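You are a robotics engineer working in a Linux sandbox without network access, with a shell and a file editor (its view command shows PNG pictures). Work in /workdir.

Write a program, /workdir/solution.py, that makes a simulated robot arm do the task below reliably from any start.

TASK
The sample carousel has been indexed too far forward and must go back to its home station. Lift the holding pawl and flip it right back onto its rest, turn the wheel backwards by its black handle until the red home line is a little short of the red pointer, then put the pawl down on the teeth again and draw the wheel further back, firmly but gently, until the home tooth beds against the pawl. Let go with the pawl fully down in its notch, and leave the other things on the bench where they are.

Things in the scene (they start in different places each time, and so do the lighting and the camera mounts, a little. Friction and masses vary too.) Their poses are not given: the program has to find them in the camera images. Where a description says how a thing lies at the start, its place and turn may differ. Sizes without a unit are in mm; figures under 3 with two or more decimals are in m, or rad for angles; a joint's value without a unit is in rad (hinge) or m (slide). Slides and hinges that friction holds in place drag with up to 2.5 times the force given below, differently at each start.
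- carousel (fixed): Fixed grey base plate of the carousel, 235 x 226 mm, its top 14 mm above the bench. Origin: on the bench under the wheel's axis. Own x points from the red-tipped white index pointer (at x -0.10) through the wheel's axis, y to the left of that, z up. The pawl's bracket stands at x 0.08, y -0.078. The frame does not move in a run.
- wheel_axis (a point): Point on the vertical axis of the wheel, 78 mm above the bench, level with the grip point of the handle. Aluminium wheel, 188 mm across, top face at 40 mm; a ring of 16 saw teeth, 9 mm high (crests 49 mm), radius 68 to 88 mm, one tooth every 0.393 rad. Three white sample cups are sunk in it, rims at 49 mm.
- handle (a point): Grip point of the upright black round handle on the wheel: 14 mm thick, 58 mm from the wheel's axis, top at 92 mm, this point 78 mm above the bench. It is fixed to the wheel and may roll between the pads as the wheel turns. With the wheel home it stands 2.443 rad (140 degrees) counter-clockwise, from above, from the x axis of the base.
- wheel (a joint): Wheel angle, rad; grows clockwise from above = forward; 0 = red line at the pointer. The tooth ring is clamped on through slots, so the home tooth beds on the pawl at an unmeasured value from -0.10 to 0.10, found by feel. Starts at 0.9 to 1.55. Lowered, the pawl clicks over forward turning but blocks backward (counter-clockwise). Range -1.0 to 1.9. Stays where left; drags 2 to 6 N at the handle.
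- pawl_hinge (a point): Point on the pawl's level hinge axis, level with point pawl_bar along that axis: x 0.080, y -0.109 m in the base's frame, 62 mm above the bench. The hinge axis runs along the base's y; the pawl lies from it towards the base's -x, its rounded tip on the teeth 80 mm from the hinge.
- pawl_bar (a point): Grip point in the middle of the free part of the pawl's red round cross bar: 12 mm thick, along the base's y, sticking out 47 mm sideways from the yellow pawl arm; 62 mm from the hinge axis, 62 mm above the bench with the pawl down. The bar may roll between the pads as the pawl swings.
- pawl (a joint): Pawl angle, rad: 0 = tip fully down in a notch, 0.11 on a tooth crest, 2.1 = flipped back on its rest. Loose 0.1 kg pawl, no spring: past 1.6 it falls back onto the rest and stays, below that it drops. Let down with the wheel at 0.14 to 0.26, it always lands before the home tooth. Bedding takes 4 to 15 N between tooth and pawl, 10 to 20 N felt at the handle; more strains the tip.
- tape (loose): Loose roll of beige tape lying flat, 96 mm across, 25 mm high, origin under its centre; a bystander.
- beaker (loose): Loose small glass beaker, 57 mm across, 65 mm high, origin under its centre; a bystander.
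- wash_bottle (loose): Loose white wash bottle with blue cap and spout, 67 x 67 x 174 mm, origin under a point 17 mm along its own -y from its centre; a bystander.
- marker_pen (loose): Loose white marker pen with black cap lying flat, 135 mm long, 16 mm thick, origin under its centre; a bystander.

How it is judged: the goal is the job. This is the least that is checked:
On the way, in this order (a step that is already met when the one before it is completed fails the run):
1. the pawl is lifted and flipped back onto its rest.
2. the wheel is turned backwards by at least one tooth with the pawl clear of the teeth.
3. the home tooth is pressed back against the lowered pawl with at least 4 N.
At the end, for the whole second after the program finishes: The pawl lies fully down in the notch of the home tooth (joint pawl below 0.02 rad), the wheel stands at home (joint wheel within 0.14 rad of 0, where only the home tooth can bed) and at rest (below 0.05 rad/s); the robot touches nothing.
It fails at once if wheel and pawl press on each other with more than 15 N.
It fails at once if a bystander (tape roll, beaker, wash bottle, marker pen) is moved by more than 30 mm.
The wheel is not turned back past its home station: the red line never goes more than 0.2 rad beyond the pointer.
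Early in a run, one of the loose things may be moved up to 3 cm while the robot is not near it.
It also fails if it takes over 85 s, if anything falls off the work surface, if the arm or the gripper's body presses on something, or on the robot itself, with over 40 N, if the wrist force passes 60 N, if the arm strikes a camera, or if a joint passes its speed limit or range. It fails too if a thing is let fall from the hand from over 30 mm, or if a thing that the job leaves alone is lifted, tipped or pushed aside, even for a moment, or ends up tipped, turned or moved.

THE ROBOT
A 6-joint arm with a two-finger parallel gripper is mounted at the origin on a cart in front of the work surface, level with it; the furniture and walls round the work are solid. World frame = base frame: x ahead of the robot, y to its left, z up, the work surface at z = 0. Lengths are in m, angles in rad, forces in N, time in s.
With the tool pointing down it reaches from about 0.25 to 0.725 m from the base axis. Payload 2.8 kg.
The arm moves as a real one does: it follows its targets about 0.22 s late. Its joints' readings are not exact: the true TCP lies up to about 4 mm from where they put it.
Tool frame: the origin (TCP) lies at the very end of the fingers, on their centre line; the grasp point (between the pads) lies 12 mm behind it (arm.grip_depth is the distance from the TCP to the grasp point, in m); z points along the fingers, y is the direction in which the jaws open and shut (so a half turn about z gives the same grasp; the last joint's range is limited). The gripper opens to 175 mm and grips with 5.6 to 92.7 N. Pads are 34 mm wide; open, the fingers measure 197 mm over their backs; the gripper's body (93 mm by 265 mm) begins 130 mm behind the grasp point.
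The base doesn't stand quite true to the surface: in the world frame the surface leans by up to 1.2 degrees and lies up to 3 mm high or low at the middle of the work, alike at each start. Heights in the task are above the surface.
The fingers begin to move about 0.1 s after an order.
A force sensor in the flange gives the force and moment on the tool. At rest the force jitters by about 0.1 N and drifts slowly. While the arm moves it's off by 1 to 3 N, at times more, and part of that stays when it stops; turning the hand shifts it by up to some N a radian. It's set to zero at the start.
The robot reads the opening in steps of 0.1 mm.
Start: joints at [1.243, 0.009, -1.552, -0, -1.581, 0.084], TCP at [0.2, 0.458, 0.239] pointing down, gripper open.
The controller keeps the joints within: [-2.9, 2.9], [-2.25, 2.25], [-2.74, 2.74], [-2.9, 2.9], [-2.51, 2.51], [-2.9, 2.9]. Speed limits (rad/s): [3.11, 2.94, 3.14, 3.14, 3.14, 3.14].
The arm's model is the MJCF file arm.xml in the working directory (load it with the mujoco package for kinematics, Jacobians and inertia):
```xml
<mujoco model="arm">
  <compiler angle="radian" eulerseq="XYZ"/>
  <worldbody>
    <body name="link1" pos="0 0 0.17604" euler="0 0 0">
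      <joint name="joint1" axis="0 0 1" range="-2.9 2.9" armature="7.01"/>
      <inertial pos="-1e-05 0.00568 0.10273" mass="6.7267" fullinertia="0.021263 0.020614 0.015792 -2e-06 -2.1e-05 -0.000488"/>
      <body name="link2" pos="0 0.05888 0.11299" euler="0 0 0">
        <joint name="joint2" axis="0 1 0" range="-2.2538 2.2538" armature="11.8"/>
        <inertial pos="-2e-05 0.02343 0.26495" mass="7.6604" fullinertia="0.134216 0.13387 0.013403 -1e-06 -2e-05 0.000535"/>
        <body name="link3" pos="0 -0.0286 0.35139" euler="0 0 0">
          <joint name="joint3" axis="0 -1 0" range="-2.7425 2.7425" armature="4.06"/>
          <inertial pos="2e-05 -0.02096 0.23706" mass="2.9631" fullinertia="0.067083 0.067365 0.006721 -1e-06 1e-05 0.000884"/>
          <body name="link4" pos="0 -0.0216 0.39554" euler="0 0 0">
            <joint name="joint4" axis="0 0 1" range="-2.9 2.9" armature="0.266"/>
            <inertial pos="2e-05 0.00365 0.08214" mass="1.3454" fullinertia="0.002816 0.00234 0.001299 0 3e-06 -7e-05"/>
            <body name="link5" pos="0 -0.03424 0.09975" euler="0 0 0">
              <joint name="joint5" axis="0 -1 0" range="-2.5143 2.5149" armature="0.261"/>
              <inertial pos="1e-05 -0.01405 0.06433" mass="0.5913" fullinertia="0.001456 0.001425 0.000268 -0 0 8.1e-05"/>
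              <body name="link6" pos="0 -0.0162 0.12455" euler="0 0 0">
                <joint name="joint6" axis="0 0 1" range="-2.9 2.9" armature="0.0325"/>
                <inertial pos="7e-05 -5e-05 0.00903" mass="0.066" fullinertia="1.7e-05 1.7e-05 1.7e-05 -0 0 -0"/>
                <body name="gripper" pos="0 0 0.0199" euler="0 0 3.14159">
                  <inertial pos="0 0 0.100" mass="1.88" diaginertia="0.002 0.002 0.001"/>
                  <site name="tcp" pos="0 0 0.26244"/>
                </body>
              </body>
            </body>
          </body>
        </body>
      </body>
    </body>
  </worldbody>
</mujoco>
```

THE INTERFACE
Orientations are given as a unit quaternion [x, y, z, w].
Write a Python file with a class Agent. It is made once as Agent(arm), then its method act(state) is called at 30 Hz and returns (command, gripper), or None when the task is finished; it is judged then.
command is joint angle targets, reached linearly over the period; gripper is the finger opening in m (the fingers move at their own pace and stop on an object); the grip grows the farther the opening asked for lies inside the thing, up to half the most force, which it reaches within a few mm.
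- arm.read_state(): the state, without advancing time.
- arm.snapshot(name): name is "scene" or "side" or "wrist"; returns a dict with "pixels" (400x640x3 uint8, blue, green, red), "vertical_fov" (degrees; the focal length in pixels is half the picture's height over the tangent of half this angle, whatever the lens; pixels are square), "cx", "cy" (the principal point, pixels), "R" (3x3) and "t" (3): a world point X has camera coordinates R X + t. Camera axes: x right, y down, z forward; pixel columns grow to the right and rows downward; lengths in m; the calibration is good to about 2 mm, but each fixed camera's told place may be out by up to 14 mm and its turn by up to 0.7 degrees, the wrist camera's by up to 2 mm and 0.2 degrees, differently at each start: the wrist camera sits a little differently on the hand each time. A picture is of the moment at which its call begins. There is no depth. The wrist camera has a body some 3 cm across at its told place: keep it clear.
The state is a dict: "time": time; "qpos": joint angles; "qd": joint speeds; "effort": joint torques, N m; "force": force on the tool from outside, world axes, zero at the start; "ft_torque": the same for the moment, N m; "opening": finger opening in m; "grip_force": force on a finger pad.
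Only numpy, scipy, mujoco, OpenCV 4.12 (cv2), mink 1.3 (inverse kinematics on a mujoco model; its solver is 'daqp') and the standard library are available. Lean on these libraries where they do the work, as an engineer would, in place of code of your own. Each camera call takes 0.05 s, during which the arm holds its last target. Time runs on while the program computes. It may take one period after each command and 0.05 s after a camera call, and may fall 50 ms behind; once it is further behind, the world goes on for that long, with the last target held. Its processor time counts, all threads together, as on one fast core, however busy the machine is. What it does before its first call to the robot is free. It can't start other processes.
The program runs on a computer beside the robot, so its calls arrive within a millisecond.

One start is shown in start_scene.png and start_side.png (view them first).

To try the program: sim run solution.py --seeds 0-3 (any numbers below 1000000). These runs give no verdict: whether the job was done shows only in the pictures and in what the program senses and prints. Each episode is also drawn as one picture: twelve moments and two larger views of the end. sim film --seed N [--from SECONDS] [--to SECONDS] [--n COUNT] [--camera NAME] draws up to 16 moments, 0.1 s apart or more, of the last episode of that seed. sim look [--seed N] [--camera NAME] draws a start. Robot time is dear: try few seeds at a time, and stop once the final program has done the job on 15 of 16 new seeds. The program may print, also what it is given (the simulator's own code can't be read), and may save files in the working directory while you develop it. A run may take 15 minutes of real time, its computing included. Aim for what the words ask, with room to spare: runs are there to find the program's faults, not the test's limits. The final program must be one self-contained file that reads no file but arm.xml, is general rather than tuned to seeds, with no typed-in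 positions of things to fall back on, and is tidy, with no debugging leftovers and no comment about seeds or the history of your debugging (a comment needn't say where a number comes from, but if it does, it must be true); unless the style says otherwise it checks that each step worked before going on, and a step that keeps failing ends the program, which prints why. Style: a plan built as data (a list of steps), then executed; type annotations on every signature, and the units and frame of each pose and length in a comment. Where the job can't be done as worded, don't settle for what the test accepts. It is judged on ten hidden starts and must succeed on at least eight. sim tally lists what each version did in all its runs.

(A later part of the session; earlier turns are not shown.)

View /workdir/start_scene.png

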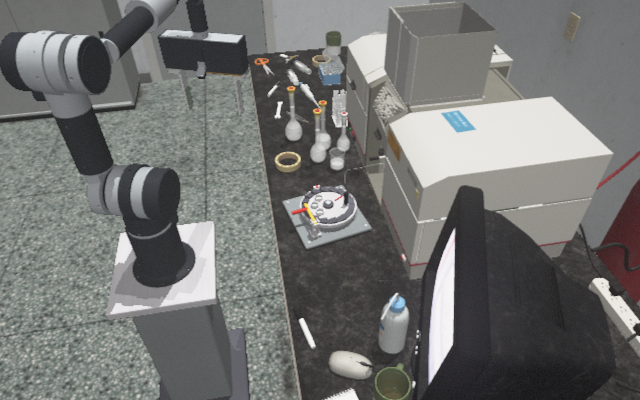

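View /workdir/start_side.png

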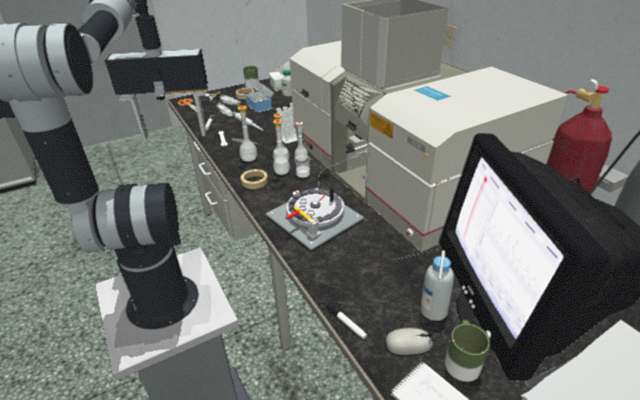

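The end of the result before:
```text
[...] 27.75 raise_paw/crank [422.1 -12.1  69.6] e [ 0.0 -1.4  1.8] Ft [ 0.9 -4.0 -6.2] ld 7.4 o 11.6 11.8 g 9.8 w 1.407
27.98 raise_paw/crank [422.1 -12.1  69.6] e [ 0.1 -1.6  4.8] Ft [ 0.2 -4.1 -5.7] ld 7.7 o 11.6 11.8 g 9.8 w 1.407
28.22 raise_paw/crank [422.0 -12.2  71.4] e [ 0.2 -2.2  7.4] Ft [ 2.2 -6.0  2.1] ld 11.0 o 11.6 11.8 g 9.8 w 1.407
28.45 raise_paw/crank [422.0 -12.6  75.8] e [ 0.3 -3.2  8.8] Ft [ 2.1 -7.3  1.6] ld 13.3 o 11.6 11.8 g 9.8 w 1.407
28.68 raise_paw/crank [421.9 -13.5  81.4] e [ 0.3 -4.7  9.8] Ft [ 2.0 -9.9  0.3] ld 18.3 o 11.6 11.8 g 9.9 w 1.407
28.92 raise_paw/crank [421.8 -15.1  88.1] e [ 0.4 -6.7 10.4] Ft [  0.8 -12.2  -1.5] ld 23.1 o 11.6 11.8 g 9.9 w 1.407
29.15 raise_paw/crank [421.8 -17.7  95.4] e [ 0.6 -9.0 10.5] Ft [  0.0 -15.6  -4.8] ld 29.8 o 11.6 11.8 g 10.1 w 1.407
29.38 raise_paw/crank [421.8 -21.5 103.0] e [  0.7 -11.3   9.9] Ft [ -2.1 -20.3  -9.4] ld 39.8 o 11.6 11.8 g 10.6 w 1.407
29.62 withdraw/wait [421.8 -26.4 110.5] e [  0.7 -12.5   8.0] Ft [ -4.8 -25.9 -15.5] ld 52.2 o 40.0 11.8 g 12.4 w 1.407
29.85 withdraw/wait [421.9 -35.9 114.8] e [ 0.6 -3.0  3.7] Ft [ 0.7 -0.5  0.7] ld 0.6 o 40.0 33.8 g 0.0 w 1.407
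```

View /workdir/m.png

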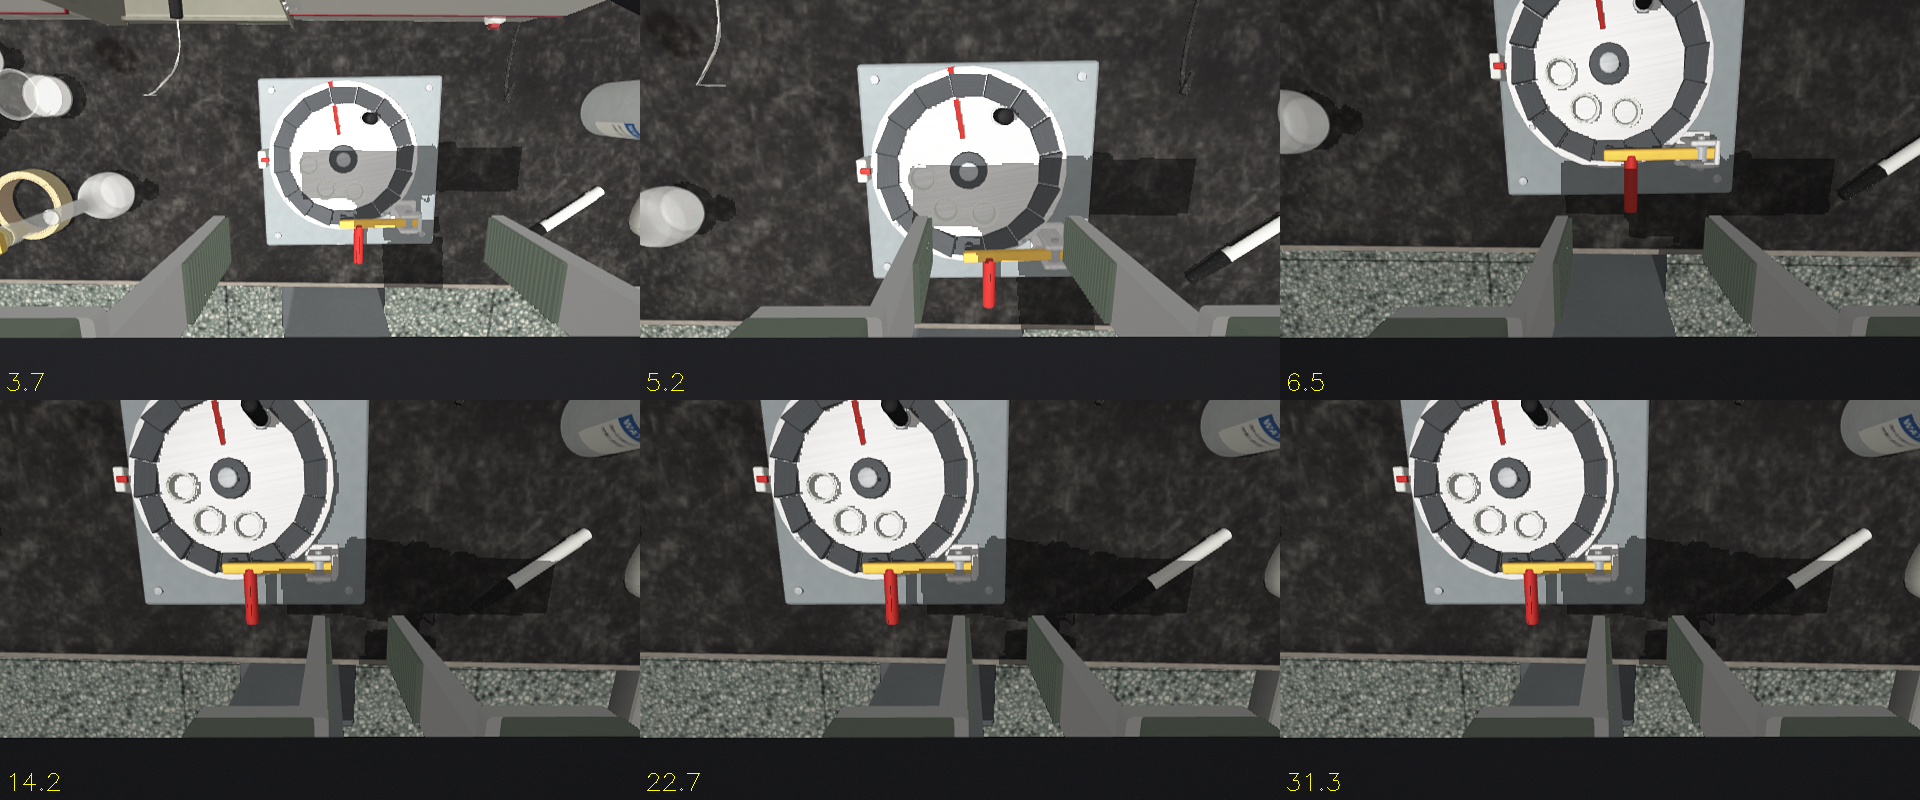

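```bash
cd /workdir; cat > ed.py <<'E'
s=open('solution.py').read()
def cut(a,b,new):
    global s
    i=s.index(a);j=s.index(b,i);s=s[:i]+new+s[j:]
def rep(a,b):
    global s
    assert s.count(a)==1,(a,s.count(a));s=s.replace(a,b)
def save():
    open('solution.py','w').write(s);open('dbg.py','w').write(s+open('dbg_tail.py').read())
E
python - <<'E'
from ed import *
rep('GRIP_FORCE = 10.0 ','GRIP_FORCE = 6.0  ')
rep('''    return float(locate_red(pictures, down, "pawl's bar")[2] - down[2]) / BAR_RADIUS''',
'''    skin = BAR_WIDTH * np.pi / 8  # m, mean height of the bar's visible side above its axis
    return float(locate_red(pictures, down, "pawl's bar")[2] - skin - down[2]) / BAR_RADIUS''')
cut('    def crank(','    def release','')
rep('''

# ---------------------------------------------------------------- job
''','''

class Crank:
    """A gripped round pin, the handle or the bar, that the hand carries round a fixed axis."""

    def __init__(self, robot: Robot, poses: Callable[[float], Array], pivot: Array,
                 width: float, angle: float) -> None:
        self.robot = robot
        self.poses = poses  # hand pose at a joint angle (rad)
        self.pivot = pivot  # m, world: centre of the grasp point's circle
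        self.width = width  # m
        self.angle = angle  # rad, joint angle as ordered

    def advance(self, rate: float) -> Motion:
        """Turn at `rate` (rad/s) for one period, giving way to radial force.

        A level pin rolls up or down the more loaded pad; the hand follows that too.
        """
        robot, step = self.robot, rate * PERIOD
        outward = (robot.point - self.pivot) / np.linalg.norm(robot.point - self.pivot)
        change = self.poses(self.angle + step) - self.poses(self.angle) + robot.give(outward)
        if outward[2] > 0.1:
            change[2] += abs(step) * self.width / 2 * np.tanh(robot.force @ outward / 4.0)
        self.angle += step
        yield from robot.tick(robot.pose + change)
        require(robot.state["opening"] > self.width - 0.003, "the grip was lost")

    def turn_to(self, goal: float, rate: float) -> Motion:
        """Turn to `goal` (rad) at up to `rate` (rad/s), more slowly the more it resists."""
        patience = 2.0 + 2 * abs(goal - self.angle) / rate  # s
        for elapsed in np.arange(PERIOD, patience, PERIOD):
            left = goal - self.angle
            if abs(left) < 0.002:
                return
            freedom = np.clip(1.8 - np.linalg.norm(self.robot.force) / 10.0, 0.0, 1.0)
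            pace = min(rate * freedom, rate * elapsed / 0.6, np.sqrt(3 * rate * abs(left)))
            yield from self.advance(np.sign(left) * pace)
        raise StepFailed("it is too stiff to turn")


# ---------------------------------------------------------------- job
''')
cut('    def swing_pawl','    def see_bar_at','''    def take_bar(self, pawl: float) -> Motion:
        """Grip the bar with the pawl at this angle (rad); return its Crank."""
        yield from self.take_hold(self.carousel.bar_pose(pawl), BAR_WIDTH)
        pivot = self.carousel.to_world(HINGE + BAR_GRIP_SHIFT)  # m, world
        return Crank(self.robot, self.carousel.bar_pose, pivot, BAR_WIDTH, pawl)

    def take_handle(self) -> Motion:
        """Grip the handle and see where that has left the wheel; return its Crank."""
        yield from self.take_hold(self.carousel.handle_pose(self.wheel), HANDLE_WIDTH)
        self.wheel = find_wheel_angle(self.robot.picture(), self.carousel)
        pivot = self.carousel.to_world(HANDLE_HEIGHT * UP)  # m, world
        return Crank(self.robot, self.carousel.handle_pose, pivot, HANDLE_WIDTH, self.wheel)

''')
cut('    def raise_pawl','    # Checks','''    def raise_pawl(self) -> Motion:
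        crank = yield from self.take_bar(np.clip(self.pawl, 0.0, PAWL_CREST))
        yield from crank.turn_to(PAWL_REST - 0.04, rate=0.5)
        yield from self.robot.wait(0.25)

    def turn_wheel(self) -> Motion:
        crank = yield from self.take_handle()
        for margin in (0.08, 0.0, 0.0):  # rad: stop early, look, and trim
            yield from crank.turn_to(crank.angle + WHEEL_SHORT + margin - self.wheel, rate=0.4)
            yield from self.robot.wait(0.45)
            self.wheel = find_wheel_angle(self.robot.picture(), self.carousel)
            if abs(self.wheel - WHEEL_SHORT) < 0.02:
                break

    def lower_pawl(self) -> Motion:
        """Carry the pawl over, then creep down until the teeth are felt to bear it."""
        crank = yield from self.take_bar(PAWL_REST)
        yield from crank.turn_to(2 * PAWL_CREST, rate=0.5)
        lifts: list[float] = []  # N, upward on the hand
        while crank.angle > -0.05:
            yield from crank.advance(-0.06)
            lifts.append(self.robot.force[2])
            if len(lifts) > 10 and np.mean(lifts[-2:]) > np.median(lifts) + 2.5:
                break

    def bed_tooth(self) -> Motion:
        """Draw the wheel back ever more slowly as the load rises above its own drag."""
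        crank = yield from self.take_handle()
        loads = [0.0]
        held = 0.0
        while held < 0.8:
            load = np.mean(loads[-3:])
            yield from crank.advance(-0.0013 / HANDLE_RADIUS * np.clip(1 - load / 13, -1, 1))
            loads.append(-self.robot.moment_about(crank.pivot)[2] / HANDLE_RADIUS)
            held += PERIOD * (load > 12)
            require(crank.angle > -0.17, "no tooth met the pawl")
        self.bedded = True

''')
save()
E
sim run dbg.py --seeds 0; python show.py 1 7 grip advance release
```

View /workdir/m.png

```text
seed 0: ran (67.72 s, 0.08 s of it while the program computed)
  peaks (forces smoothed over 0.04 s; joint_speed as a share of its limit): {'wrist_N': 13.09, 'joint_speed': 0.37}
  printed:
    find the carousel: done at 7 s, wheel at 1.407 rad
    flip the pawl onto its rest: done at 18 s, wheel at 1.407 rad
    turn the wheel to just short of home: done at 31 s, wheel at 0.198 rad
    put the pawl down on the teeth: done at 43 s, wheel at 0.198 rad
    bed the home tooth on the pawl: done at 66 s, wheel at 0.087 rad
    log 1 Carousel(origin=array([0.53385277, 0.00862749, 0.00437797]), yaw=-1.556687573319451) -0.03864066978341977
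seed 0 drawn, picture: /workdir/pics/film_4_0.png
1 run
8.82 raise_paw/wait [422.2 -10.8  65.2] e [-0.1 -0.0 -0.2] Ft [-0.3 -0.2  0.2] ld 0.6 o 19.0 40.0 g 0.0 w 1.407
9.05 raise_paw/grip [422.2 -11.0  65.1] e [-0.0  0.1 -0.1] Ft [-0.1  0.3 -0.0] ld -0.5 o 18.5 22.1 g 0.0 w 1.407
9.28 raise_paw/grip [422.2 -11.0  65.0] e [-0.0  0.1 -0.0] Ft [-0.1  0.1 -0.2] ld -0.1 o 16.6 17.9 g 0.0 w 1.407
9.52 raise_paw/grip [422.2 -11.0  65.0] e [-0.0  0.1 -0.0] Ft [-0.2  0.3 -0.1] ld -0.4 o 14.7 16.1 g 0.0 w 1.407
9.75 raise_paw/grip [422.1 -11.0  65.0] e [-0.0  0.1 -0.0] Ft [-0.4  0.4 -0.2] ld -0.7 o 12.9 14.2 g 0.0 w 1.407
9.98 raise_paw/grip [422.2 -11.7  65.1] e [-0.0  0.7 -0.0] Ft [-0.1  3.6  0.7] ld -6.7 o 11.8 12.4 g 1.7 w 1.407
10.22 raise_paw/grip [422.2 -12.0  65.1] e [-0.0  0.8 -0.0] Ft [-0.3  3.4  0.7] ld -5.8 o 11.6 11.8 g 8.0 w 1.407
10.45 raise_paw/grip [422.2 -12.0  65.1] e [-0.0  0.6 -0.0] Ft [-0.2  3.1  0.8] ld -5.1 o 11.8 11.8 g 5.9 w 1.407
10.68 raise_paw/grip [422.2 -12.0  65.0] e [-0.0  0.5 -0.0] Ft [ 0.7  3.4  0.4] ld -6.4 o 11.7 12.0 g 5.2 w 1.407
10.92 raise_paw/grip [422.2 -12.0  65.0] e [-0.0  0.3 -0.0] Ft [ 0.7  4.7 -0.3] ld -8.9 o 11.8 11.8 g 6.8 w 1.407
11.15 raise_paw/grip [422.2 -12.0  65.0] e [-0.0  0.0  0.0] Ft [ 1.0  4.8 -0.2] ld -9.4 o 11.7 12.0 g 5.5 w 1.407
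11.38 raise_paw/grip [422.2 -12.0  65.0] e [-0.0 -0.2  0.0] Ft [ 0.4  4.7 -1.1] ld -9.2 o 11.7 11.8 g 6.2 w 1.407
11.62 raise_paw/grip [422.2 -12.0  65.0] e [-0.0 -0.4  0.0] Ft [ 0.8  3.5 -1.4] ld -6.9 o 11.7 11.8 g 5.9 w 1.407
11.85 raise_paw/advanc [422.2 -12.0  65.0] e [ 0.0 -0.5  0.4] Ft [ 1.0  2.1 -2.2] ld -4.3 o 11.7 11.8 g 5.9 w 1.407
12.08 raise_paw/advanc [422.2 -12.0  65.0] e [ 0.0 -0.6  3.2] Ft [ 1.2  0.2 -2.6] ld -1.1 o 11.7 11.8 g 6.0 w 1.407
12.32 raise_paw/advanc [422.0 -12.1  66.2] e [ 0.1 -1.1  7.6] Ft [ 3.9 -2.3  2.3] ld 3.0 o 11.7 11.8 g 6.0 w 1.407
12.55 raise_paw/advanc [422.0 -12.8  73.1] e [ 0.2 -1.9  8.0] Ft [ 2.9 -3.7  1.1] ld 6.2 o 11.7 11.8 g 6.0 w 1.407
12.78 raise_paw/advanc [421.9 -14.2  80.6] e [ 0.3 -2.7  7.8] Ft [ 1.6 -4.4  0.8] ld 7.8 o 11.7 11.8 g 6.0 w 1.407
13.02 raise_paw/advanc [421.9 -16.5  88.0] e [ 0.4 -3.5  7.5] Ft [ 1.4 -3.9  0.6] ld 6.8 o 11.7 11.8 g 6.0 w 1.407
13.25 raise_paw/advanc [421.9 -19.4  95.1] e [ 0.4 -4.2  7.1] Ft [-0.7 -5.0 -0.2] ld 9.7 o 11.7 11.8 g 6.0 w 1.407
13.48 raise_paw/advanc [421.9 -23.2 101.8] e [ 0.5 -4.9  6.7] Ft [-2.0 -5.8 -0.9] ld 11.9 o 11.7 11.8 g 6.0 w 1.407
13.72 raise_paw/advanc [421.9 -27.5 108.1] e [ 0.5 -5.6  6.1] Ft [-2.1 -5.2 -1.1] ld 11.0 o 11.7 11.8 g 6.0 w 1.407
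13.95 raise_paw/advanc [421.9 -32.6 113.8] e [ 0.6 -6.2  5.5] Ft [-3.6 -4.9 -2.3] ld 11.4 o 11.7 11.8 g 6.0 w 1.407
14.18 raise_paw/advanc [422.0 -38.2 119.0] e [ 0.6 -6.6  4.8] Ft [-2.8 -4.9 -3.5] ld 11.0 o 11.7 11.8 g 6.0 w 1.407
14.42 raise_paw/advanc [422.1 -44.4 123.6] e [ 0.6 -6.9  3.9] Ft [-2.6 -4.4 -3.6] ld 10.2 o 11.7 11.8 g 6.0 w 1.407
14.65 raise_paw/advanc [422.2 -51.1 127.4] e [ 0.6 -7.1  3.0] Ft [-3.1 -3.0 -1.9] ld 8.9 o 11.7 11.8 g 6.0 w 1.407
14.88 raise_paw/advanc [422.4 -58.2 130.4] e [ 0.5 -7.0  1.6] Ft [-3.6 -0.9  1.5] ld 5.4 o 11.7 11.8 g 6.0 w 1.407
15.12 raise_paw/advanc [422.6 -65.3 132.5] e [ 0.4 -7.2 -0.4] Ft [-5.2 -1.8 -0.3] ld 9.8 o 11.7 11.8 g 5.9 w 1.407
15.35 raise_paw/advanc [423.0 -72.5 133.0] e [ 0.1 -7.2 -1.0] Ft [-3.1 -1.2 -1.0] ld 6.7 o 11.7 11.8 g 6.0 w 1.407
15.58 raise_paw/advanc [423.1 -79.6 132.6] e [ 0.0 -7.2 -1.6] Ft [ 1.0 -1.0 -1.2] ld 0.5 o 11.7 11.8 g 6.0 w 1.407
15.82 raise_paw/advanc [423.2 -86.8 131.2] e [-0.0 -7.0 -2.0] Ft [ 1.0 -1.4 -1.1] ld 0.9 o 11.7 11.8 g 6.0 w 1.407
16.05 raise_paw/advanc [423.3 -93.6 129.3] e [-0.0 -5.4 -2.2] Ft [ 1.3 -0.9 -0.9] ld -0.4 o 11.7 11.8 g 6.0 w 1.407
16.28 raise_paw/advanc [423.4 -98.8 127.3] e [-0.0 -2.9 -1.5] Ft [ 1.5 -1.0 -0.5] ld -0.6 o 11.7 11.8 g 6.0 w 1.407
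16.78 withdraw/wait [ 423.3 -102.2  125.8] e [ 0.0  0.1 -0.1] Ft [ 0.4 -0.9  0.8] ld 1.3 o 40.0 14.7 g 0.0 w 1.407
17.02 withdraw/wait [ 423.3 -102.3  125.7] e [ 0.1  0.2 -0.0] Ft [ 0.5 -0.5  0.5] ld -0.0 o 40.0 39.6 g 0.0 w 1.407
21.00 turn_whee/grip [584.2 -20.2  81.8] e [-0.0 -0.1 -0.1] Ft [-0.2  0.3 -0.4] ld -0.3 o 20.7 26.1 g 0.0 w 1.407
21.23 turn_whee/grip [584.2 -20.2  81.7] e [-0.0 -0.1 -0.0] Ft [ 0.1 -0.1 -0.2] ld 0.2 o 18.9 20.2 g 0.0 w 1.407
21.47 turn_whee/grip [584.2 -20.2  81.7] e [-0.0 -0.1 -0.0] Ft [-0.4  0.2 -0.2] ld -0.1 o 17.0 18.3 g 0.0 w 1.407
21.70 turn_whee/grip [584.2 -20.2  81.7] e [-0.0 -0.1 -0.0] Ft [-0.3  0.2 -0.2] ld -0.1 o 15.1 16.4 g 0.0 w 1.407
21.93 turn_whee/grip [584.2 -20.2  81.7] e [ 0.0 -0.1  0.0] Ft [ 0.2  0.7 -0.6] ld 0.8 o 13.7 14.6 g 0.4 w 1.407
22.17 turn_whee/grip [584.1 -20.5  81.7] e [ 0.0  0.1  0.0] Ft [-1.2  3.3 -3.9] ld 4.3 o 13.6 13.8 g 10.5 w 1.407
22.40 turn_whee/grip [584.1 -20.5  81.6] e [-0.0 -0.1  0.0] Ft [-1.2  2.9 -3.5] ld 3.7 o 13.8 13.9 g 5.0 w 1.407
22.68 turn_whee/advanc [584.1 -20.5  81.7] e [ 0.4  0.7  0.0] Ft [-1.0  2.7 -3.1] ld 4.3 o 13.8 13.9 g 4.5 w 1.409
22.92 turn_whee/advanc [584.6 -19.5  81.5] e [ 1.1  2.5  0.2] Ft [ 0.9  4.2 -9.4] ld 5.4 o 13.8 13.9 g 4.4 w 1.409
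23.15 turn_whee/advanc [586.0 -17.1  80.8] e [ 1.4  3.8  0.9] Ft [ 2.3  4.5 -8.2] ld 5.5 o 13.8 13.9 g 4.4 w 1.409
23.38 turn_whee/advanc [587.6 -13.7  80.7] e [ 1.3  4.8  1.0] Ft [ 3.5  5.6 -6.8] ld 4.8 o 13.8 13.9 g 4.5 w 1.409
23.62 turn_whee/advanc [589.1  -9.6  80.4] e [ 1.1  4.9  1.3] Ft [ 4.9  5.7 -6.7] ld 5.0 o 13.8 13.9 g 4.6 w 1.409
23.85 turn_whee/advanc [590.1  -5.5  79.9] e [ 1.0  4.8  1.8] Ft [ 6.2  5.2 -5.6] ld 5.4 o 13.8 13.9 g 4.7 w 1.409
24.08 turn_whee/advanc [590.9  -1.4  79.6] e [ 0.9  5.3  2.0] Ft [ 5.3  5.8 -4.7] ld 4.6 o 13.8 13.9 g 4.7 w 1.409
24.32 turn_whee/advanc [ 591.5    3.2   79.5] e [ 0.6  5.5  2.2] Ft [ 4.6  5.8 -5.1] ld 4.6 o 13.8 13.9 g 4.8 w 1.409
24.55 turn_whee/advanc [ 591.8    7.9   79.3] e [ 0.2  5.9  2.3] Ft [ 4.7  5.3 -3.0] ld 4.7 o 13.8 13.9 g 5.0 w 1.409
24.78 turn_whee/advanc [ 591.8   13.1   79.3] e [-0.5  6.0  2.4] Ft [ 0.8  4.9 -2.8] ld 4.7 o 13.8 13.9 g 5.1 w 1.409
25.02 turn_whee/advanc [ 591.3   18.5   79.3] e [-1.2  5.9  2.4] Ft [ 0.0  5.7  2.4] ld 4.3 o 13.8 13.9 g 5.2 w 1.409
25.25 turn_whee/advanc [ 590.0   23.8   79.5] e [-1.3  5.1  2.2] Ft [ 0.5  6.2  8.9] ld 3.4 o 13.8 13.9 g 5.3 w 1.409
25.48 turn_whee/advanc [ 588.5   28.2   79.7] e [-1.6  5.0  2.0] Ft [-0.9  5.0  6.7] ld 4.4 o 13.8 13.9 g 5.4 w 1.409
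25.72 turn_whee/advanc [ 586.9   32.5   79.7] e [-2.1  5.0  2.0] Ft [-1.8  4.2  6.5] ld 4.7 o 13.8 13.9 g 5.4 w 1.409
25.95 turn_whee/advanc [ 584.9   36.5   79.7] e [-1.8  3.8  1.9] Ft [-0.8  5.2  6.8] ld 3.9 o 13.8 13.9 g 5.4 w 1.409
26.70 turn_whee/advanc [ 582.6   40.6   79.7] e [-0.1  0.7  1.9] Ft [-2.1  4.8  6.9] ld 3.7 o 13.8 13.9 g 5.4 w 0.301
26.93 turn_whee/advanc [ 582.4   40.9   79.7] e [-1.0  1.9  1.9] Ft [-1.9  4.8  7.1] ld 3.6 o 13.8 13.9 g 5.4 w 0.301
27.17 turn_whee/advanc [ 581.4   42.4   79.7] e [-1.7  2.6  1.9] Ft [-1.6  4.8  7.2] ld 3.6 o 13.8 13.9 g 5.4 w 0.301
27.92 withdraw/wait [ 579.5   45.0   79.8] e [-0.2  0.7  1.9] Ft [-1.8  4.5  6.4] ld 3.3 o 40.0 13.9 g 5.4 w 0.212
28.15 withdraw/wait [ 579.1   46.0   80.8] e [ 0.1 -0.4  0.8] Ft [-1.0 -0.4  0.2] ld -1.9 o 40.0 38.8 g 0.0 w 0.212
32.83 lower_paw/wait [ 423.4 -104.3  117.3] e [-0.0  0.2 -0.1] Ft [-0.3  0.0 -0.1] ld 0.5 o 19.0 37.1 g 0.0 w 0.198
33.07 lower_paw/grip [ 423.4 -104.3  117.3] e [-0.0  0.2 -0.0] Ft [-0.2 -0.1 -0.2] ld 0.7 o 17.4 18.9 g 0.0 w 0.198
33.30 lower_paw/grip [ 423.4 -104.3  117.2] e [ 0.0  0.2 -0.0] Ft [-0.3  0.0 -0.1] ld 0.6 o 15.5 16.8 g 0.0 w 0.198
33.53 lower_paw/grip [ 423.4 -104.3  117.2] e [ 0.0  0.2 -0.0] Ft [-0.2  0.1 -0.4] ld 0.2 o 13.7 15.0 g 0.0 w 0.198
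33.77 lower_paw/grip [ 423.4 -104.3  117.2] e [ 0.0  0.1 -0.0] Ft [ 0.1 -0.0 -0.1] ld -0.1 o 11.8 13.1 g 0.0 w 0.198
34.00 lower_paw/grip [ 423.4 -104.2  117.2] e [-0.0 -0.0 -0.0] Ft [-0.3  2.2 -2.7] ld -3.5 o 11.6 11.8 g 8.9 w 0.198
34.23 lower_paw/grip [ 423.4 -104.3  117.2] e [-0.0  0.0 -0.0] Ft [ 0.2  0.5 -0.5] ld -1.5 o 11.9 11.8 g 6.3 w 0.198
34.47 lower_paw/grip [ 423.4 -104.3  117.2] e [-0.0  0.0  0.0] Ft [ 0.4  0.5  0.0] ld -1.9 o 11.7 12.0 g 4.3 w 0.198
34.70 lower_paw/advanc [ 423.4 -104.3  117.2] e [-0.0  0.5  0.3] Ft [ 0.5  0.3 -0.2] ld -1.2 o 11.7 11.8 g 7.6 w 0.198
34.93 lower_paw/advanc [ 423.4 -104.3  117.2] e [-0.1  3.3  1.9] Ft [ 0.5  0.0  0.0] ld -1.2 o 11.7 11.8 g 7.5 w 0.198
35.17 lower_paw/advanc [ 423.3 -102.7  117.8] e [-0.0  5.6  3.7] Ft [-2.5  7.0 -9.2] ld -10.0 o 11.7 11.8 g 7.8 w 0.198
35.40 lower_paw/advanc [423.2 -98.4 119.7] e [ 0.0  7.6  5.0] Ft [ 0.4  5.4 -4.9] ld -11.9 o 11.7 11.8 g 7.7 w 0.198
35.63 lower_paw/advanc [423.0 -91.4 123.1] e [ 0.1  7.6  3.8] Ft [ 3.1  1.7  1.6] ld -8.9 o 11.7 11.8 g 7.6 w 0.198
35.87 lower_paw/advanc [422.9 -83.5 125.7] e [ 0.2  6.7  1.2] Ft [ 2.0 -0.6  9.2] ld -2.1 o 11.7 11.8 g 7.5 w 0.198
36.10 lower_paw/advanc [422.8 -76.8 127.0] e [ 0.1  5.5 -1.1] Ft [-2.2  0.9  6.9] ld 1.8 o 11.7 11.8 g 7.6 w 0.198
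36.33 lower_paw/advanc [422.7 -71.1 127.1] e [ 0.2  7.0 -1.8] Ft [-1.4  1.9 -1.6] ld -2.1 o 11.7 11.8 g 7.6 w 0.198
36.57 lower_paw/advanc [422.6 -64.0 125.7] e [ 0.2  6.9 -1.5] Ft [-1.5  1.1 -2.2] ld -0.2 o 11.7 11.8 g 7.6 w 0.198
36.80 lower_paw/advanc [422.5 -57.2 124.1] e [ 0.2  7.0 -2.0] Ft [-1.6  1.4 -1.4] ld -0.6 o 11.7 11.8 g 7.6 w 0.198
37.03 lower_paw/advanc [422.5 -50.4 122.0] e [ 0.1  6.7 -2.9] Ft [-1.5  1.9 -0.2] ld -1.9 o 11.7 11.8 g 7.6 w 0.198
37.27 lower_paw/advanc [422.5 -43.9 119.1] e [ 0.0  6.4 -3.7] Ft [-1.9  1.7 -1.3] ld -1.5 o 11.7 11.8 g 7.6 w 0.198
37.50 lower_paw/advanc [422.4 -37.8 115.7] e [-0.0  5.9 -4.8] Ft [-2.3  2.1 -0.5] ld -1.8 o 11.7 11.8 g 7.6 w 0.198
37.73 lower_paw/advanc [422.4 -32.2 111.8] e [-0.1  5.3 -6.4] Ft [-4.2  1.6 -0.9] ld 0.6 o 11.7 11.8 g 7.5 w 0.198
37.97 lower_paw/advanc [422.5 -27.0 106.1] e [-0.2  4.6 -6.2] Ft [-4.1  0.3 -0.7] ld 2.0 o 11.7 11.8 g 7.6 w 0.198
38.20 lower_paw/advanc [422.6 -22.6 100.1] e [-0.3  4.0 -6.4] Ft [-2.7  1.1 -1.9] ld -0.1 o 11.7 11.8 g 7.5 w 0.198
38.43 lower_paw/advanc [422.7 -18.8  94.0] e [-0.5  3.2 -6.9] Ft [-1.4  2.6 -1.3] ld -4.1 o 11.7 11.8 g 7.6 w 0.198
38.67 lower_paw/advanc [422.7 -15.8  87.6] e [-0.5  2.1 -5.9] Ft [-1.2 -0.3 -0.4] ld 1.3 o 11.7 11.8 g 7.5 w 0.198
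38.90 lower_paw/advanc [422.7 -13.9  82.2] e [-0.5  1.0 -3.6] Ft [ 0.9  1.2 -1.0] ld -2.5 o 11.7 11.8 g 7.6 w 0.198
39.13 lower_paw/advanc [422.7 -13.1  79.1] e [-0.5  0.4 -1.6] Ft [ 1.8  0.8 -0.4] ld -2.2 o 11.7 11.8 g 7.6 w 0.198
39.37 lower_paw/advanc [422.7 -12.9  77.8] e [-0.5  0.3 -1.2] Ft [ 2.7  1.6 -0.4] ld -4.2 o 11.7 11.8 g 7.6 w 0.198
39.60 lower_paw/advanc [422.7 -12.7  76.9] e [-0.5  0.2 -1.1] Ft [ 4.0  1.3 -0.5] ld -4.5 o 11.7 11.8 g 7.6 w 0.198
39.83 lower_paw/advanc [422.7 -12.6  76.0] e [-0.5  0.2 -1.1] Ft [ 5.2  1.2 -0.6] ld -4.7 o 11.7 11.8 g 7.6 w 0.198
40.07 lower_paw/advanc [422.7 -12.4  75.1] e [-0.5  0.1 -1.1] Ft [ 4.7  1.1 -0.1] ld -4.3 o 11.7 11.8 g 7.6 w 0.198
40.30 lower_paw/advanc [422.7 -12.3  74.2] e [-0.5  0.1 -1.1] Ft [ 4.6  0.9 -0.6] ld -4.2 o 11.7 11.8 g 7.6 w 0.198
40.53 lower_paw/advanc [422.7 -12.2  73.3] e [-0.5  0.1 -1.1] Ft [ 5.1  1.0 -0.8] ld -4.2 o 11.7 11.8 g 7.6 w 0.198
40.77 lower_paw/advanc [422.7 -12.1  72.4] e [-0.5  0.1 -1.1] Ft [ 4.6  1.0 -0.9] ld -4.0 o 11.7 11.8 g 7.6 w 0.198
41.00 lower_paw/advanc [422.7 -12.1  71.6] e [-0.5  0.1 -1.1] Ft [ 4.4  0.9 -0.7] ld -4.1 o 11.7 11.8 g 7.6 w 0.198
41.23 lower_paw/advanc [422.7 -12.0  70.7] e [-0.6  0.1 -1.1] Ft [ 5.0  1.6 -0.5] ld -5.6 o 11.7 11.8 g 7.6 w 0.198
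41.47 lower_paw/advanc [422.7 -12.0  69.8] e [-0.6  0.0 -1.1] Ft [ 5.4  1.3 -0.7] ld -5.1 o 11.7 11.8 g 7.6 w 0.198
41.70 withdraw/wait [422.3 -12.0  69.1] e [-0.1  0.0 -0.7] Ft [ 0.5  0.1  0.0] ld -0.3 o 40.0 14.7 g 0.0 w 0.198
41.93 withdraw/wait [421.0 -12.0  67.8] e [ 1.1  0.1  0.6] Ft [-0.0 -0.1 -0.2] ld 0.5 o 40.0 39.6 g 0.0 w 0.198
46.08 bed_tooth/grip [ 578.8   45.4   81.8] e [-0.0 -0.0 -0.1] Ft [-0.2  0.2  0.2] ld -0.0 o 20.7 26.1 g 0.0 w 0.198
46.32 bed_tooth/grip [ 578.7   45.4   81.7] e [-0.0 -0.0 -0.0] Ft [-0.1  0.3  0.1] ld -0.4 o 18.9 20.2 g 0.0 w 0.198
46.55 bed_tooth/grip [ 578.7   45.4   81.7] e [-0.0 -0.0 -0.0] Ft [ 0.5 -0.2 -0.3] ld 0.4 o 17.0 18.3 g 0.0 w 0.198
46.78 bed_tooth/grip [ 578.7   45.4   81.7] e [ 0.0 -0.0 -0.0] Ft [ 0.2 -0.3  0.1] ld 0.4 o 15.1 16.4 g 0.0 w 0.198
47.02 bed_tooth/grip [ 578.9   45.1   81.7] e [-0.2  0.3 -0.0] Ft [-1.5  3.7  2.0] ld 4.5 o 13.8 14.6 g 2.0 w 0.198
47.25 bed_tooth/grip [ 579.1   44.8   81.7] e [-0.2  0.4 -0.0] Ft [-0.2  3.2  0.6] ld 4.5 o 13.7 13.9 g 7.4 w 0.198
47.48 bed_tooth/grip [ 579.1   44.8   81.7] e [-0.1  0.2 -0.0] Ft [-0.3  3.1  0.3] ld 4.2 o 13.8 13.9 g 6.6 w 0.198
47.72 bed_tooth/grip [ 579.1   44.8   81.7] e [-0.1  0.1  0.0] Ft [ 0.9  2.4 -4.3] ld 3.8 o 13.8 13.9 g 5.3 w 0.198
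48.00 bed_tooth/advanc [ 579.1   44.8   81.6] e [-0.3  0.2  0.0] Ft [ 0.6  3.2 -6.4] ld 3.5 o 13.8 13.9 g 5.9 w 0.208
48.23 bed_tooth/advanc [ 579.1   44.8   81.6] e [-0.6  0.3  0.1] Ft [ 0.1  3.0 -6.4] ld 3.5 o 13.8 13.9 g 5.9 w 0.208
48.47 bed_tooth/advanc [ 579.1   44.8   81.6] e [-0.8  0.4  0.1] Ft [-0.2  3.0 -5.7] ld 3.7 o 13.8 13.9 g 5.8 w 0.208
48.70 bed_tooth/advanc [ 579.0   44.8   81.6] e [-1.0  0.5  0.0] Ft [ 1.0  4.1 -3.8] ld 5.4 o 13.8 13.9 g 5.8 w 0.208
48.93 bed_tooth/advanc [ 578.7   45.2   81.6] e [-0.8  0.3  0.1] Ft [ 3.5  4.4 -3.5] ld 5.1 o 13.8 13.9 g 6.0 w 0.208
49.17 bed_tooth/advanc [ 578.4   45.5   81.6] e [-0.6  0.2  0.1] Ft [ 3.6  3.8 -1.8] ld 5.5 o 13.8 13.9 g 6.1 w 0.208
49.40 bed_tooth/advanc [ 578.4   45.6   81.6] e [-0.5  0.2  0.1] Ft [ 3.3  4.7 -2.2] ld 5.4 o 13.8 13.9 g 6.1 w 0.208
49.63 bed_tooth/advanc [ 578.2   45.8   81.6] e [-0.5  0.3  0.1] Ft [ 3.1  4.8 -2.2] ld 5.5 o 13.8 13.9 g 6.1 w 0.208
49.87 bed_tooth/advanc [ 578.2   45.9   81.6] e [-0.5  0.3  0.1] Ft [ 3.0  4.8 -2.7] ld 5.3 o 13.8 13.9 g 6.1 w 0.208
50.10 bed_tooth/advanc [ 578.1   46.0   81.6] e [-0.5  0.4  0.1] Ft [ 3.1  5.1 -2.6] ld 5.1 o 13.8 13.9 g 6.1 w 0.208
50.33 bed_tooth/advanc [ 578.0   46.1   81.6] e [-0.5  0.4  0.1] Ft [ 2.7  5.2 -3.1] ld 5.0 o 13.8 13.9 g 6.1 w 0.208
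50.57 bed_tooth/advanc [ 577.8   46.3   81.6] e [-0.5  0.4  0.1] Ft [ 2.7  5.2 -2.7] ld 5.1 o 13.8 13.9 g 6.1 w 0.208
50.80 bed_tooth/advanc [ 577.7   46.4   81.6] e [-0.5  0.4  0.1] Ft [ 2.3  5.4 -2.8] ld 5.0 o 13.8 13.9 g 6.1 w 0.208
51.03 bed_tooth/advanc [ 577.6   46.5   81.6] e [-0.5  0.4  0.1] Ft [ 2.5  5.2 -3.0] ld 4.9 o 13.8 13.9 g 6.1 w 0.208
51.27 bed_tooth/advanc [ 577.5   46.6   81.6] e [-0.6  0.4  0.1] Ft [ 2.5  5.5 -2.8] ld 4.8 o 13.8 13.9 g 6.1 w 0.208
51.50 bed_tooth/advanc [ 577.4   46.8   81.6] e [-0.6  0.5  0.1] Ft [ 2.4  5.4 -2.5] ld 5.1 o 13.8 13.9 g 6.1 w 0.208
51.73 bed_tooth/advanc [ 577.3   46.9   81.6] e [-0.6  0.5  0.1] Ft [ 2.5  5.5 -2.3] ld 5.0 o 13.8 13.9 g 6.1 w 0.208
51.97 bed_tooth/advanc [ 577.2   47.0   81.6] e [-0.6  0.5  0.1] Ft [ 2.3  5.5 -2.1] ld 5.1 o 13.8 13.9 g 6.1 w 0.208
52.20 bed_tooth/advanc [ 577.0   47.2   81.6] e [-0.6  0.5  0.1] Ft [ 1.7  5.7 -1.7] ld 4.8 o 13.8 13.9 g 6.1 w 0.208
52.43 bed_tooth/advanc [ 576.9   47.3   81.6] e [-0.6  0.4  0.1] Ft [ 1.8  5.6 -2.0] ld 5.1 o 13.8 13.9 g 6.1 w 0.208
52.67 bed_tooth/advanc [ 576.8   47.5   81.6] e [-0.6  0.4  0.1] Ft [ 2.2  5.7 -1.7] ld 4.8 o 13.8 13.9 g 6.1 w 0.208
52.90 bed_tooth/advanc [ 576.7   47.6   81.6] e [-0.6  0.4  0.1] Ft [ 2.0  6.0 -1.8] ld 4.6 o 13.8 13.9 g 6.1 w 0.208
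53.13 bed_tooth/advanc [ 576.5   47.8   81.6] e [-0.6  0.4  0.1] Ft [ 2.3  6.0 -2.1] ld 4.7 o 13.8 13.9 g 6.1 w 0.208
53.37 bed_tooth/advanc [ 576.4   47.9   81.6] e [-0.6  0.4  0.1] Ft [ 2.6  5.6 -1.8] ld 5.1 o 13.8 13.9 g 6.1 w 0.208
53.60 bed_tooth/advanc [ 576.3   48.0   81.6] e [-0.6  0.4  0.1] Ft [ 2.4  5.6 -1.9] ld 4.9 o 13.8 13.9 g 6.1 w 0.208
53.83 bed_tooth/advanc [ 576.1   48.2   81.6] e [-0.6  0.4  0.1] Ft [ 1.8  5.6 -2.2] ld 4.6 o 13.8 13.9 g 6.1 w 0.208
54.07 bed_tooth/advanc [ 576.0   48.3   81.6] e [-0.6  0.4  0.1] Ft [ 2.2  5.9 -2.5] ld 4.5 o 13.8 13.9 g 6.1 w 0.208
54.30 bed_tooth/advanc [ 575.9   48.5   81.6] e [-0.6  0.4  0.1] Ft [ 2.6  5.7 -2.3] ld 4.9 o 13.8 13.9 g 6.1 w 0.208
54.53 bed_tooth/advanc [ 575.8   48.6   81.6] e [-0.6  0.4  0.1] Ft [ 2.7  5.0 -2.3] ld 5.0 o 13.8 13.9 g 6.1 w 0.208
54.77 bed_tooth/advanc [ 575.6   48.7   81.6] e [-0.6  0.4  0.1] Ft [ 2.9  5.2 -2.2] ld 5.2 o 13.8 13.9 g 6.1 w 0.208
55.00 bed_tooth/advanc [ 575.5   48.9   81.6] e [-0.6  0.4  0.1] Ft [ 2.3  5.1 -2.3] ld 5.4 o 13.8 13.9 g 6.1 w 0.208
55.23 bed_tooth/advanc [ 575.4   49.0   81.6] e [-0.6  0.4  0.1] Ft [ 2.3  5.1 -2.2] ld 4.8 o 13.8 13.9 g 6.1 w 0.208
55.47 bed_tooth/advanc [ 575.2   49.2   81.6] e [-0.6  0.4  0.1] Ft [ 2.7  5.0 -2.2] ld 5.3 o 13.8 13.9 g 6.1 w 0.208
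55.70 bed_tooth/advanc [ 575.1   49.3   81.6] e [-0.6  0.4  0.1] Ft [ 2.4  5.4 -2.3] ld 4.9 o 13.8 13.9 g 6.1 w 0.208
55.93 bed_tooth/advanc [ 575.0   49.4   81.6] e [-0.6  0.4  0.1] Ft [ 2.0  5.3 -2.3] ld 4.9 o 13.8 13.9 g 6.1 w 0.208
56.17 bed_tooth/advanc [ 574.9   49.6   81.6] e [-0.6  0.4  0.1] Ft [ 2.2  5.4 -2.0] ld 5.0 o 13.8 13.9 g 6.1 w 0.208
56.40 bed_tooth/advanc [ 574.7   49.7   81.6] e [-0.6  0.4  0.1] Ft [ 1.9  5.6 -1.9] ld 4.5 o 13.8 13.9 g 6.1 w 0.208
56.63 bed_tooth/advanc [ 574.6   49.8   81.6] e [-0.7  0.4  0.1] Ft [ 2.3  5.6 -1.9] ld 4.5 o 13.8 13.9 g 6.1 w 0.208
56.87 bed_tooth/advanc [ 574.5   49.9   81.6] e [-0.7  0.5  0.1] Ft [ 2.3  6.5 -1.5] ld 5.1 o 13.8 13.9 g 6.1 w 0.208
57.10 bed_tooth/advanc [ 574.5   49.9   81.6] e [-0.8  0.6  0.1] Ft [ 2.6  6.8 -0.8] ld 6.2 o 13.8 13.9 g 6.1 w 0.208
57.33 bed_tooth/advanc [ 574.5   49.9   81.6] e [-0.9  0.7  0.1] Ft [ 2.4  7.3 -0.6] ld 7.0 o 13.8 13.9 g 6.1 w 0.208
57.57 bed_tooth/advanc [ 574.5   49.9   81.6] e [-1.0  0.8  0.1] Ft [ 2.4  8.0 -0.5] ld 7.6 o 13.8 13.9 g 6.1 w 0.208
57.80 bed_tooth/advanc [ 574.5   49.9   81.6] e [-1.0  0.9  0.1] Ft [ 2.4  8.2 -0.2] ld 8.4 o 13.8 13.9 g 6.1 w 0.208
58.03 bed_tooth/advanc [ 574.5   49.9   81.6] e [-1.1  1.0  0.1] Ft [ 2.8  8.4  0.7] ld 9.3 o 13.8 13.9 g 6.2 w 0.208
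58.27 bed_tooth/advanc [ 574.5   50.0   81.6] e [-1.1  1.0  0.1] Ft [ 2.4  8.6  0.6] ld 9.6 o 13.8 13.9 g 6.2 w 0.208
58.50 bed_tooth/advanc [ 574.5   50.0   81.6] e [-1.1  1.1  0.1] Ft [ 2.2  9.1  0.7] ld 10.0 o 13.8 13.9 g 6.2 w 0.208
58.73 bed_tooth/advanc [ 574.4   50.0   81.6] e [-1.2  1.1  0.1] Ft [ 2.6  9.2  0.9] ld 10.1 o 13.8 13.9 g 6.2 w 0.208
58.97 bed_tooth/advanc [ 574.4   50.0   81.6] e [-1.2  1.2  0.1] Ft [ 2.3  9.2  1.1] ld 10.8 o 13.8 13.9 g 6.2 w 0.208
59.20 bed_tooth/advanc [ 574.4   50.0   81.6] e [-1.2  1.2  0.1] Ft [ 2.6  9.5  1.2] ld 11.0 o 13.8 13.9 g 6.2 w 0.208
59.43 bed_tooth/advanc [ 574.4   50.0   81.6] e [-1.2  1.3  0.1] Ft [ 2.1  9.9  1.1] ld 11.1 o 13.8 13.9 g 6.3 w 0.208
59.67 bed_tooth/advanc [ 574.4   50.0   81.6] e [-1.2  1.3  0.1] Ft [  2.1  10.0   0.8] ld 11.1 o 13.8 13.9 g 6.3 w 0.208
59.90 bed_tooth/advanc [ 574.4   50.0   81.6] e [-1.3  1.3  0.1] Ft [  2.1  10.6   1.3] ld 11.2 o 13.8 13.9 g 6.3 w 0.208
60.13 bed_tooth/advanc [ 574.4   50.0   81.6] e [-1.3  1.4  0.1] Ft [  2.1  10.7   1.7] ld 11.3 o 13.8 13.9 g 6.3 w 0.208
60.37 bed_tooth/advanc [ 574.4   50.0   81.6] e [-1.3  1.4  0.1] Ft [  2.2  10.2   1.7] ld 12.1 o 13.8 13.9 g 6.3 w 0.208
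60.60 bed_tooth/advanc [ 574.4   50.0   81.6] e [-1.3  1.4  0.1] Ft [  1.9  10.6   1.6] ld 12.1 o 13.8 13.9 g 6.3 w 0.208
60.83 bed_tooth/advanc [ 574.4   50.0   81.6] e [-1.3  1.5  0.1] Ft [  1.8  11.0   1.4] ld 11.5 o 13.8 13.9 g 6.3 w 0.208
61.07 bed_tooth/advanc [ 574.4   50.0   81.6] e [-1.3  1.5  0.1] Ft [  1.8  11.1   1.7] ld 12.0 o 13.8 13.9 g 6.4 w 0.208
61.30 bed_tooth/advanc [ 574.4   50.0   81.6] e [-1.3  1.5  0.1] Ft [  1.8  11.4   1.7] ld 12.1 o 13.8 13.9 g 6.4 w 0.208
61.53 bed_tooth/advanc [ 574.4   50.0   81.6] e [-1.3  1.5  0.1] Ft [  1.7  11.2   1.6] ld 12.2 o 13.8 13.9 g 6.4 w 0.208
61.77 bed_tooth/advanc [ 574.4   50.0   81.6] e [-1.3  1.5  0.1] Ft [  1.8  11.2   1.9] ld 12.3 o 13.8 13.9 g 6.4 w 0.208
62.00 bed_tooth/advanc [ 574.4   50.0   81.6] e [-1.4  1.6  0.1] Ft [  2.2  11.3   2.0] ld 12.3 o 13.8 13.9 g 6.4 w 0.208
62.23 withdraw/wait [ 574.4   50.0   81.6] e [-1.4  1.6  0.1] Ft [  2.0  11.4   1.9] ld 12.2 o 40.0 13.9 g 6.4 w 0.208
62.47 withdraw/wait [ 571.8   51.6   80.8] e [ 1.2 -0.1  0.9] Ft [ 0.1  0.1 -0.4] ld -0.1 o 40.0 38.8 g 0.0 w 0.208
```

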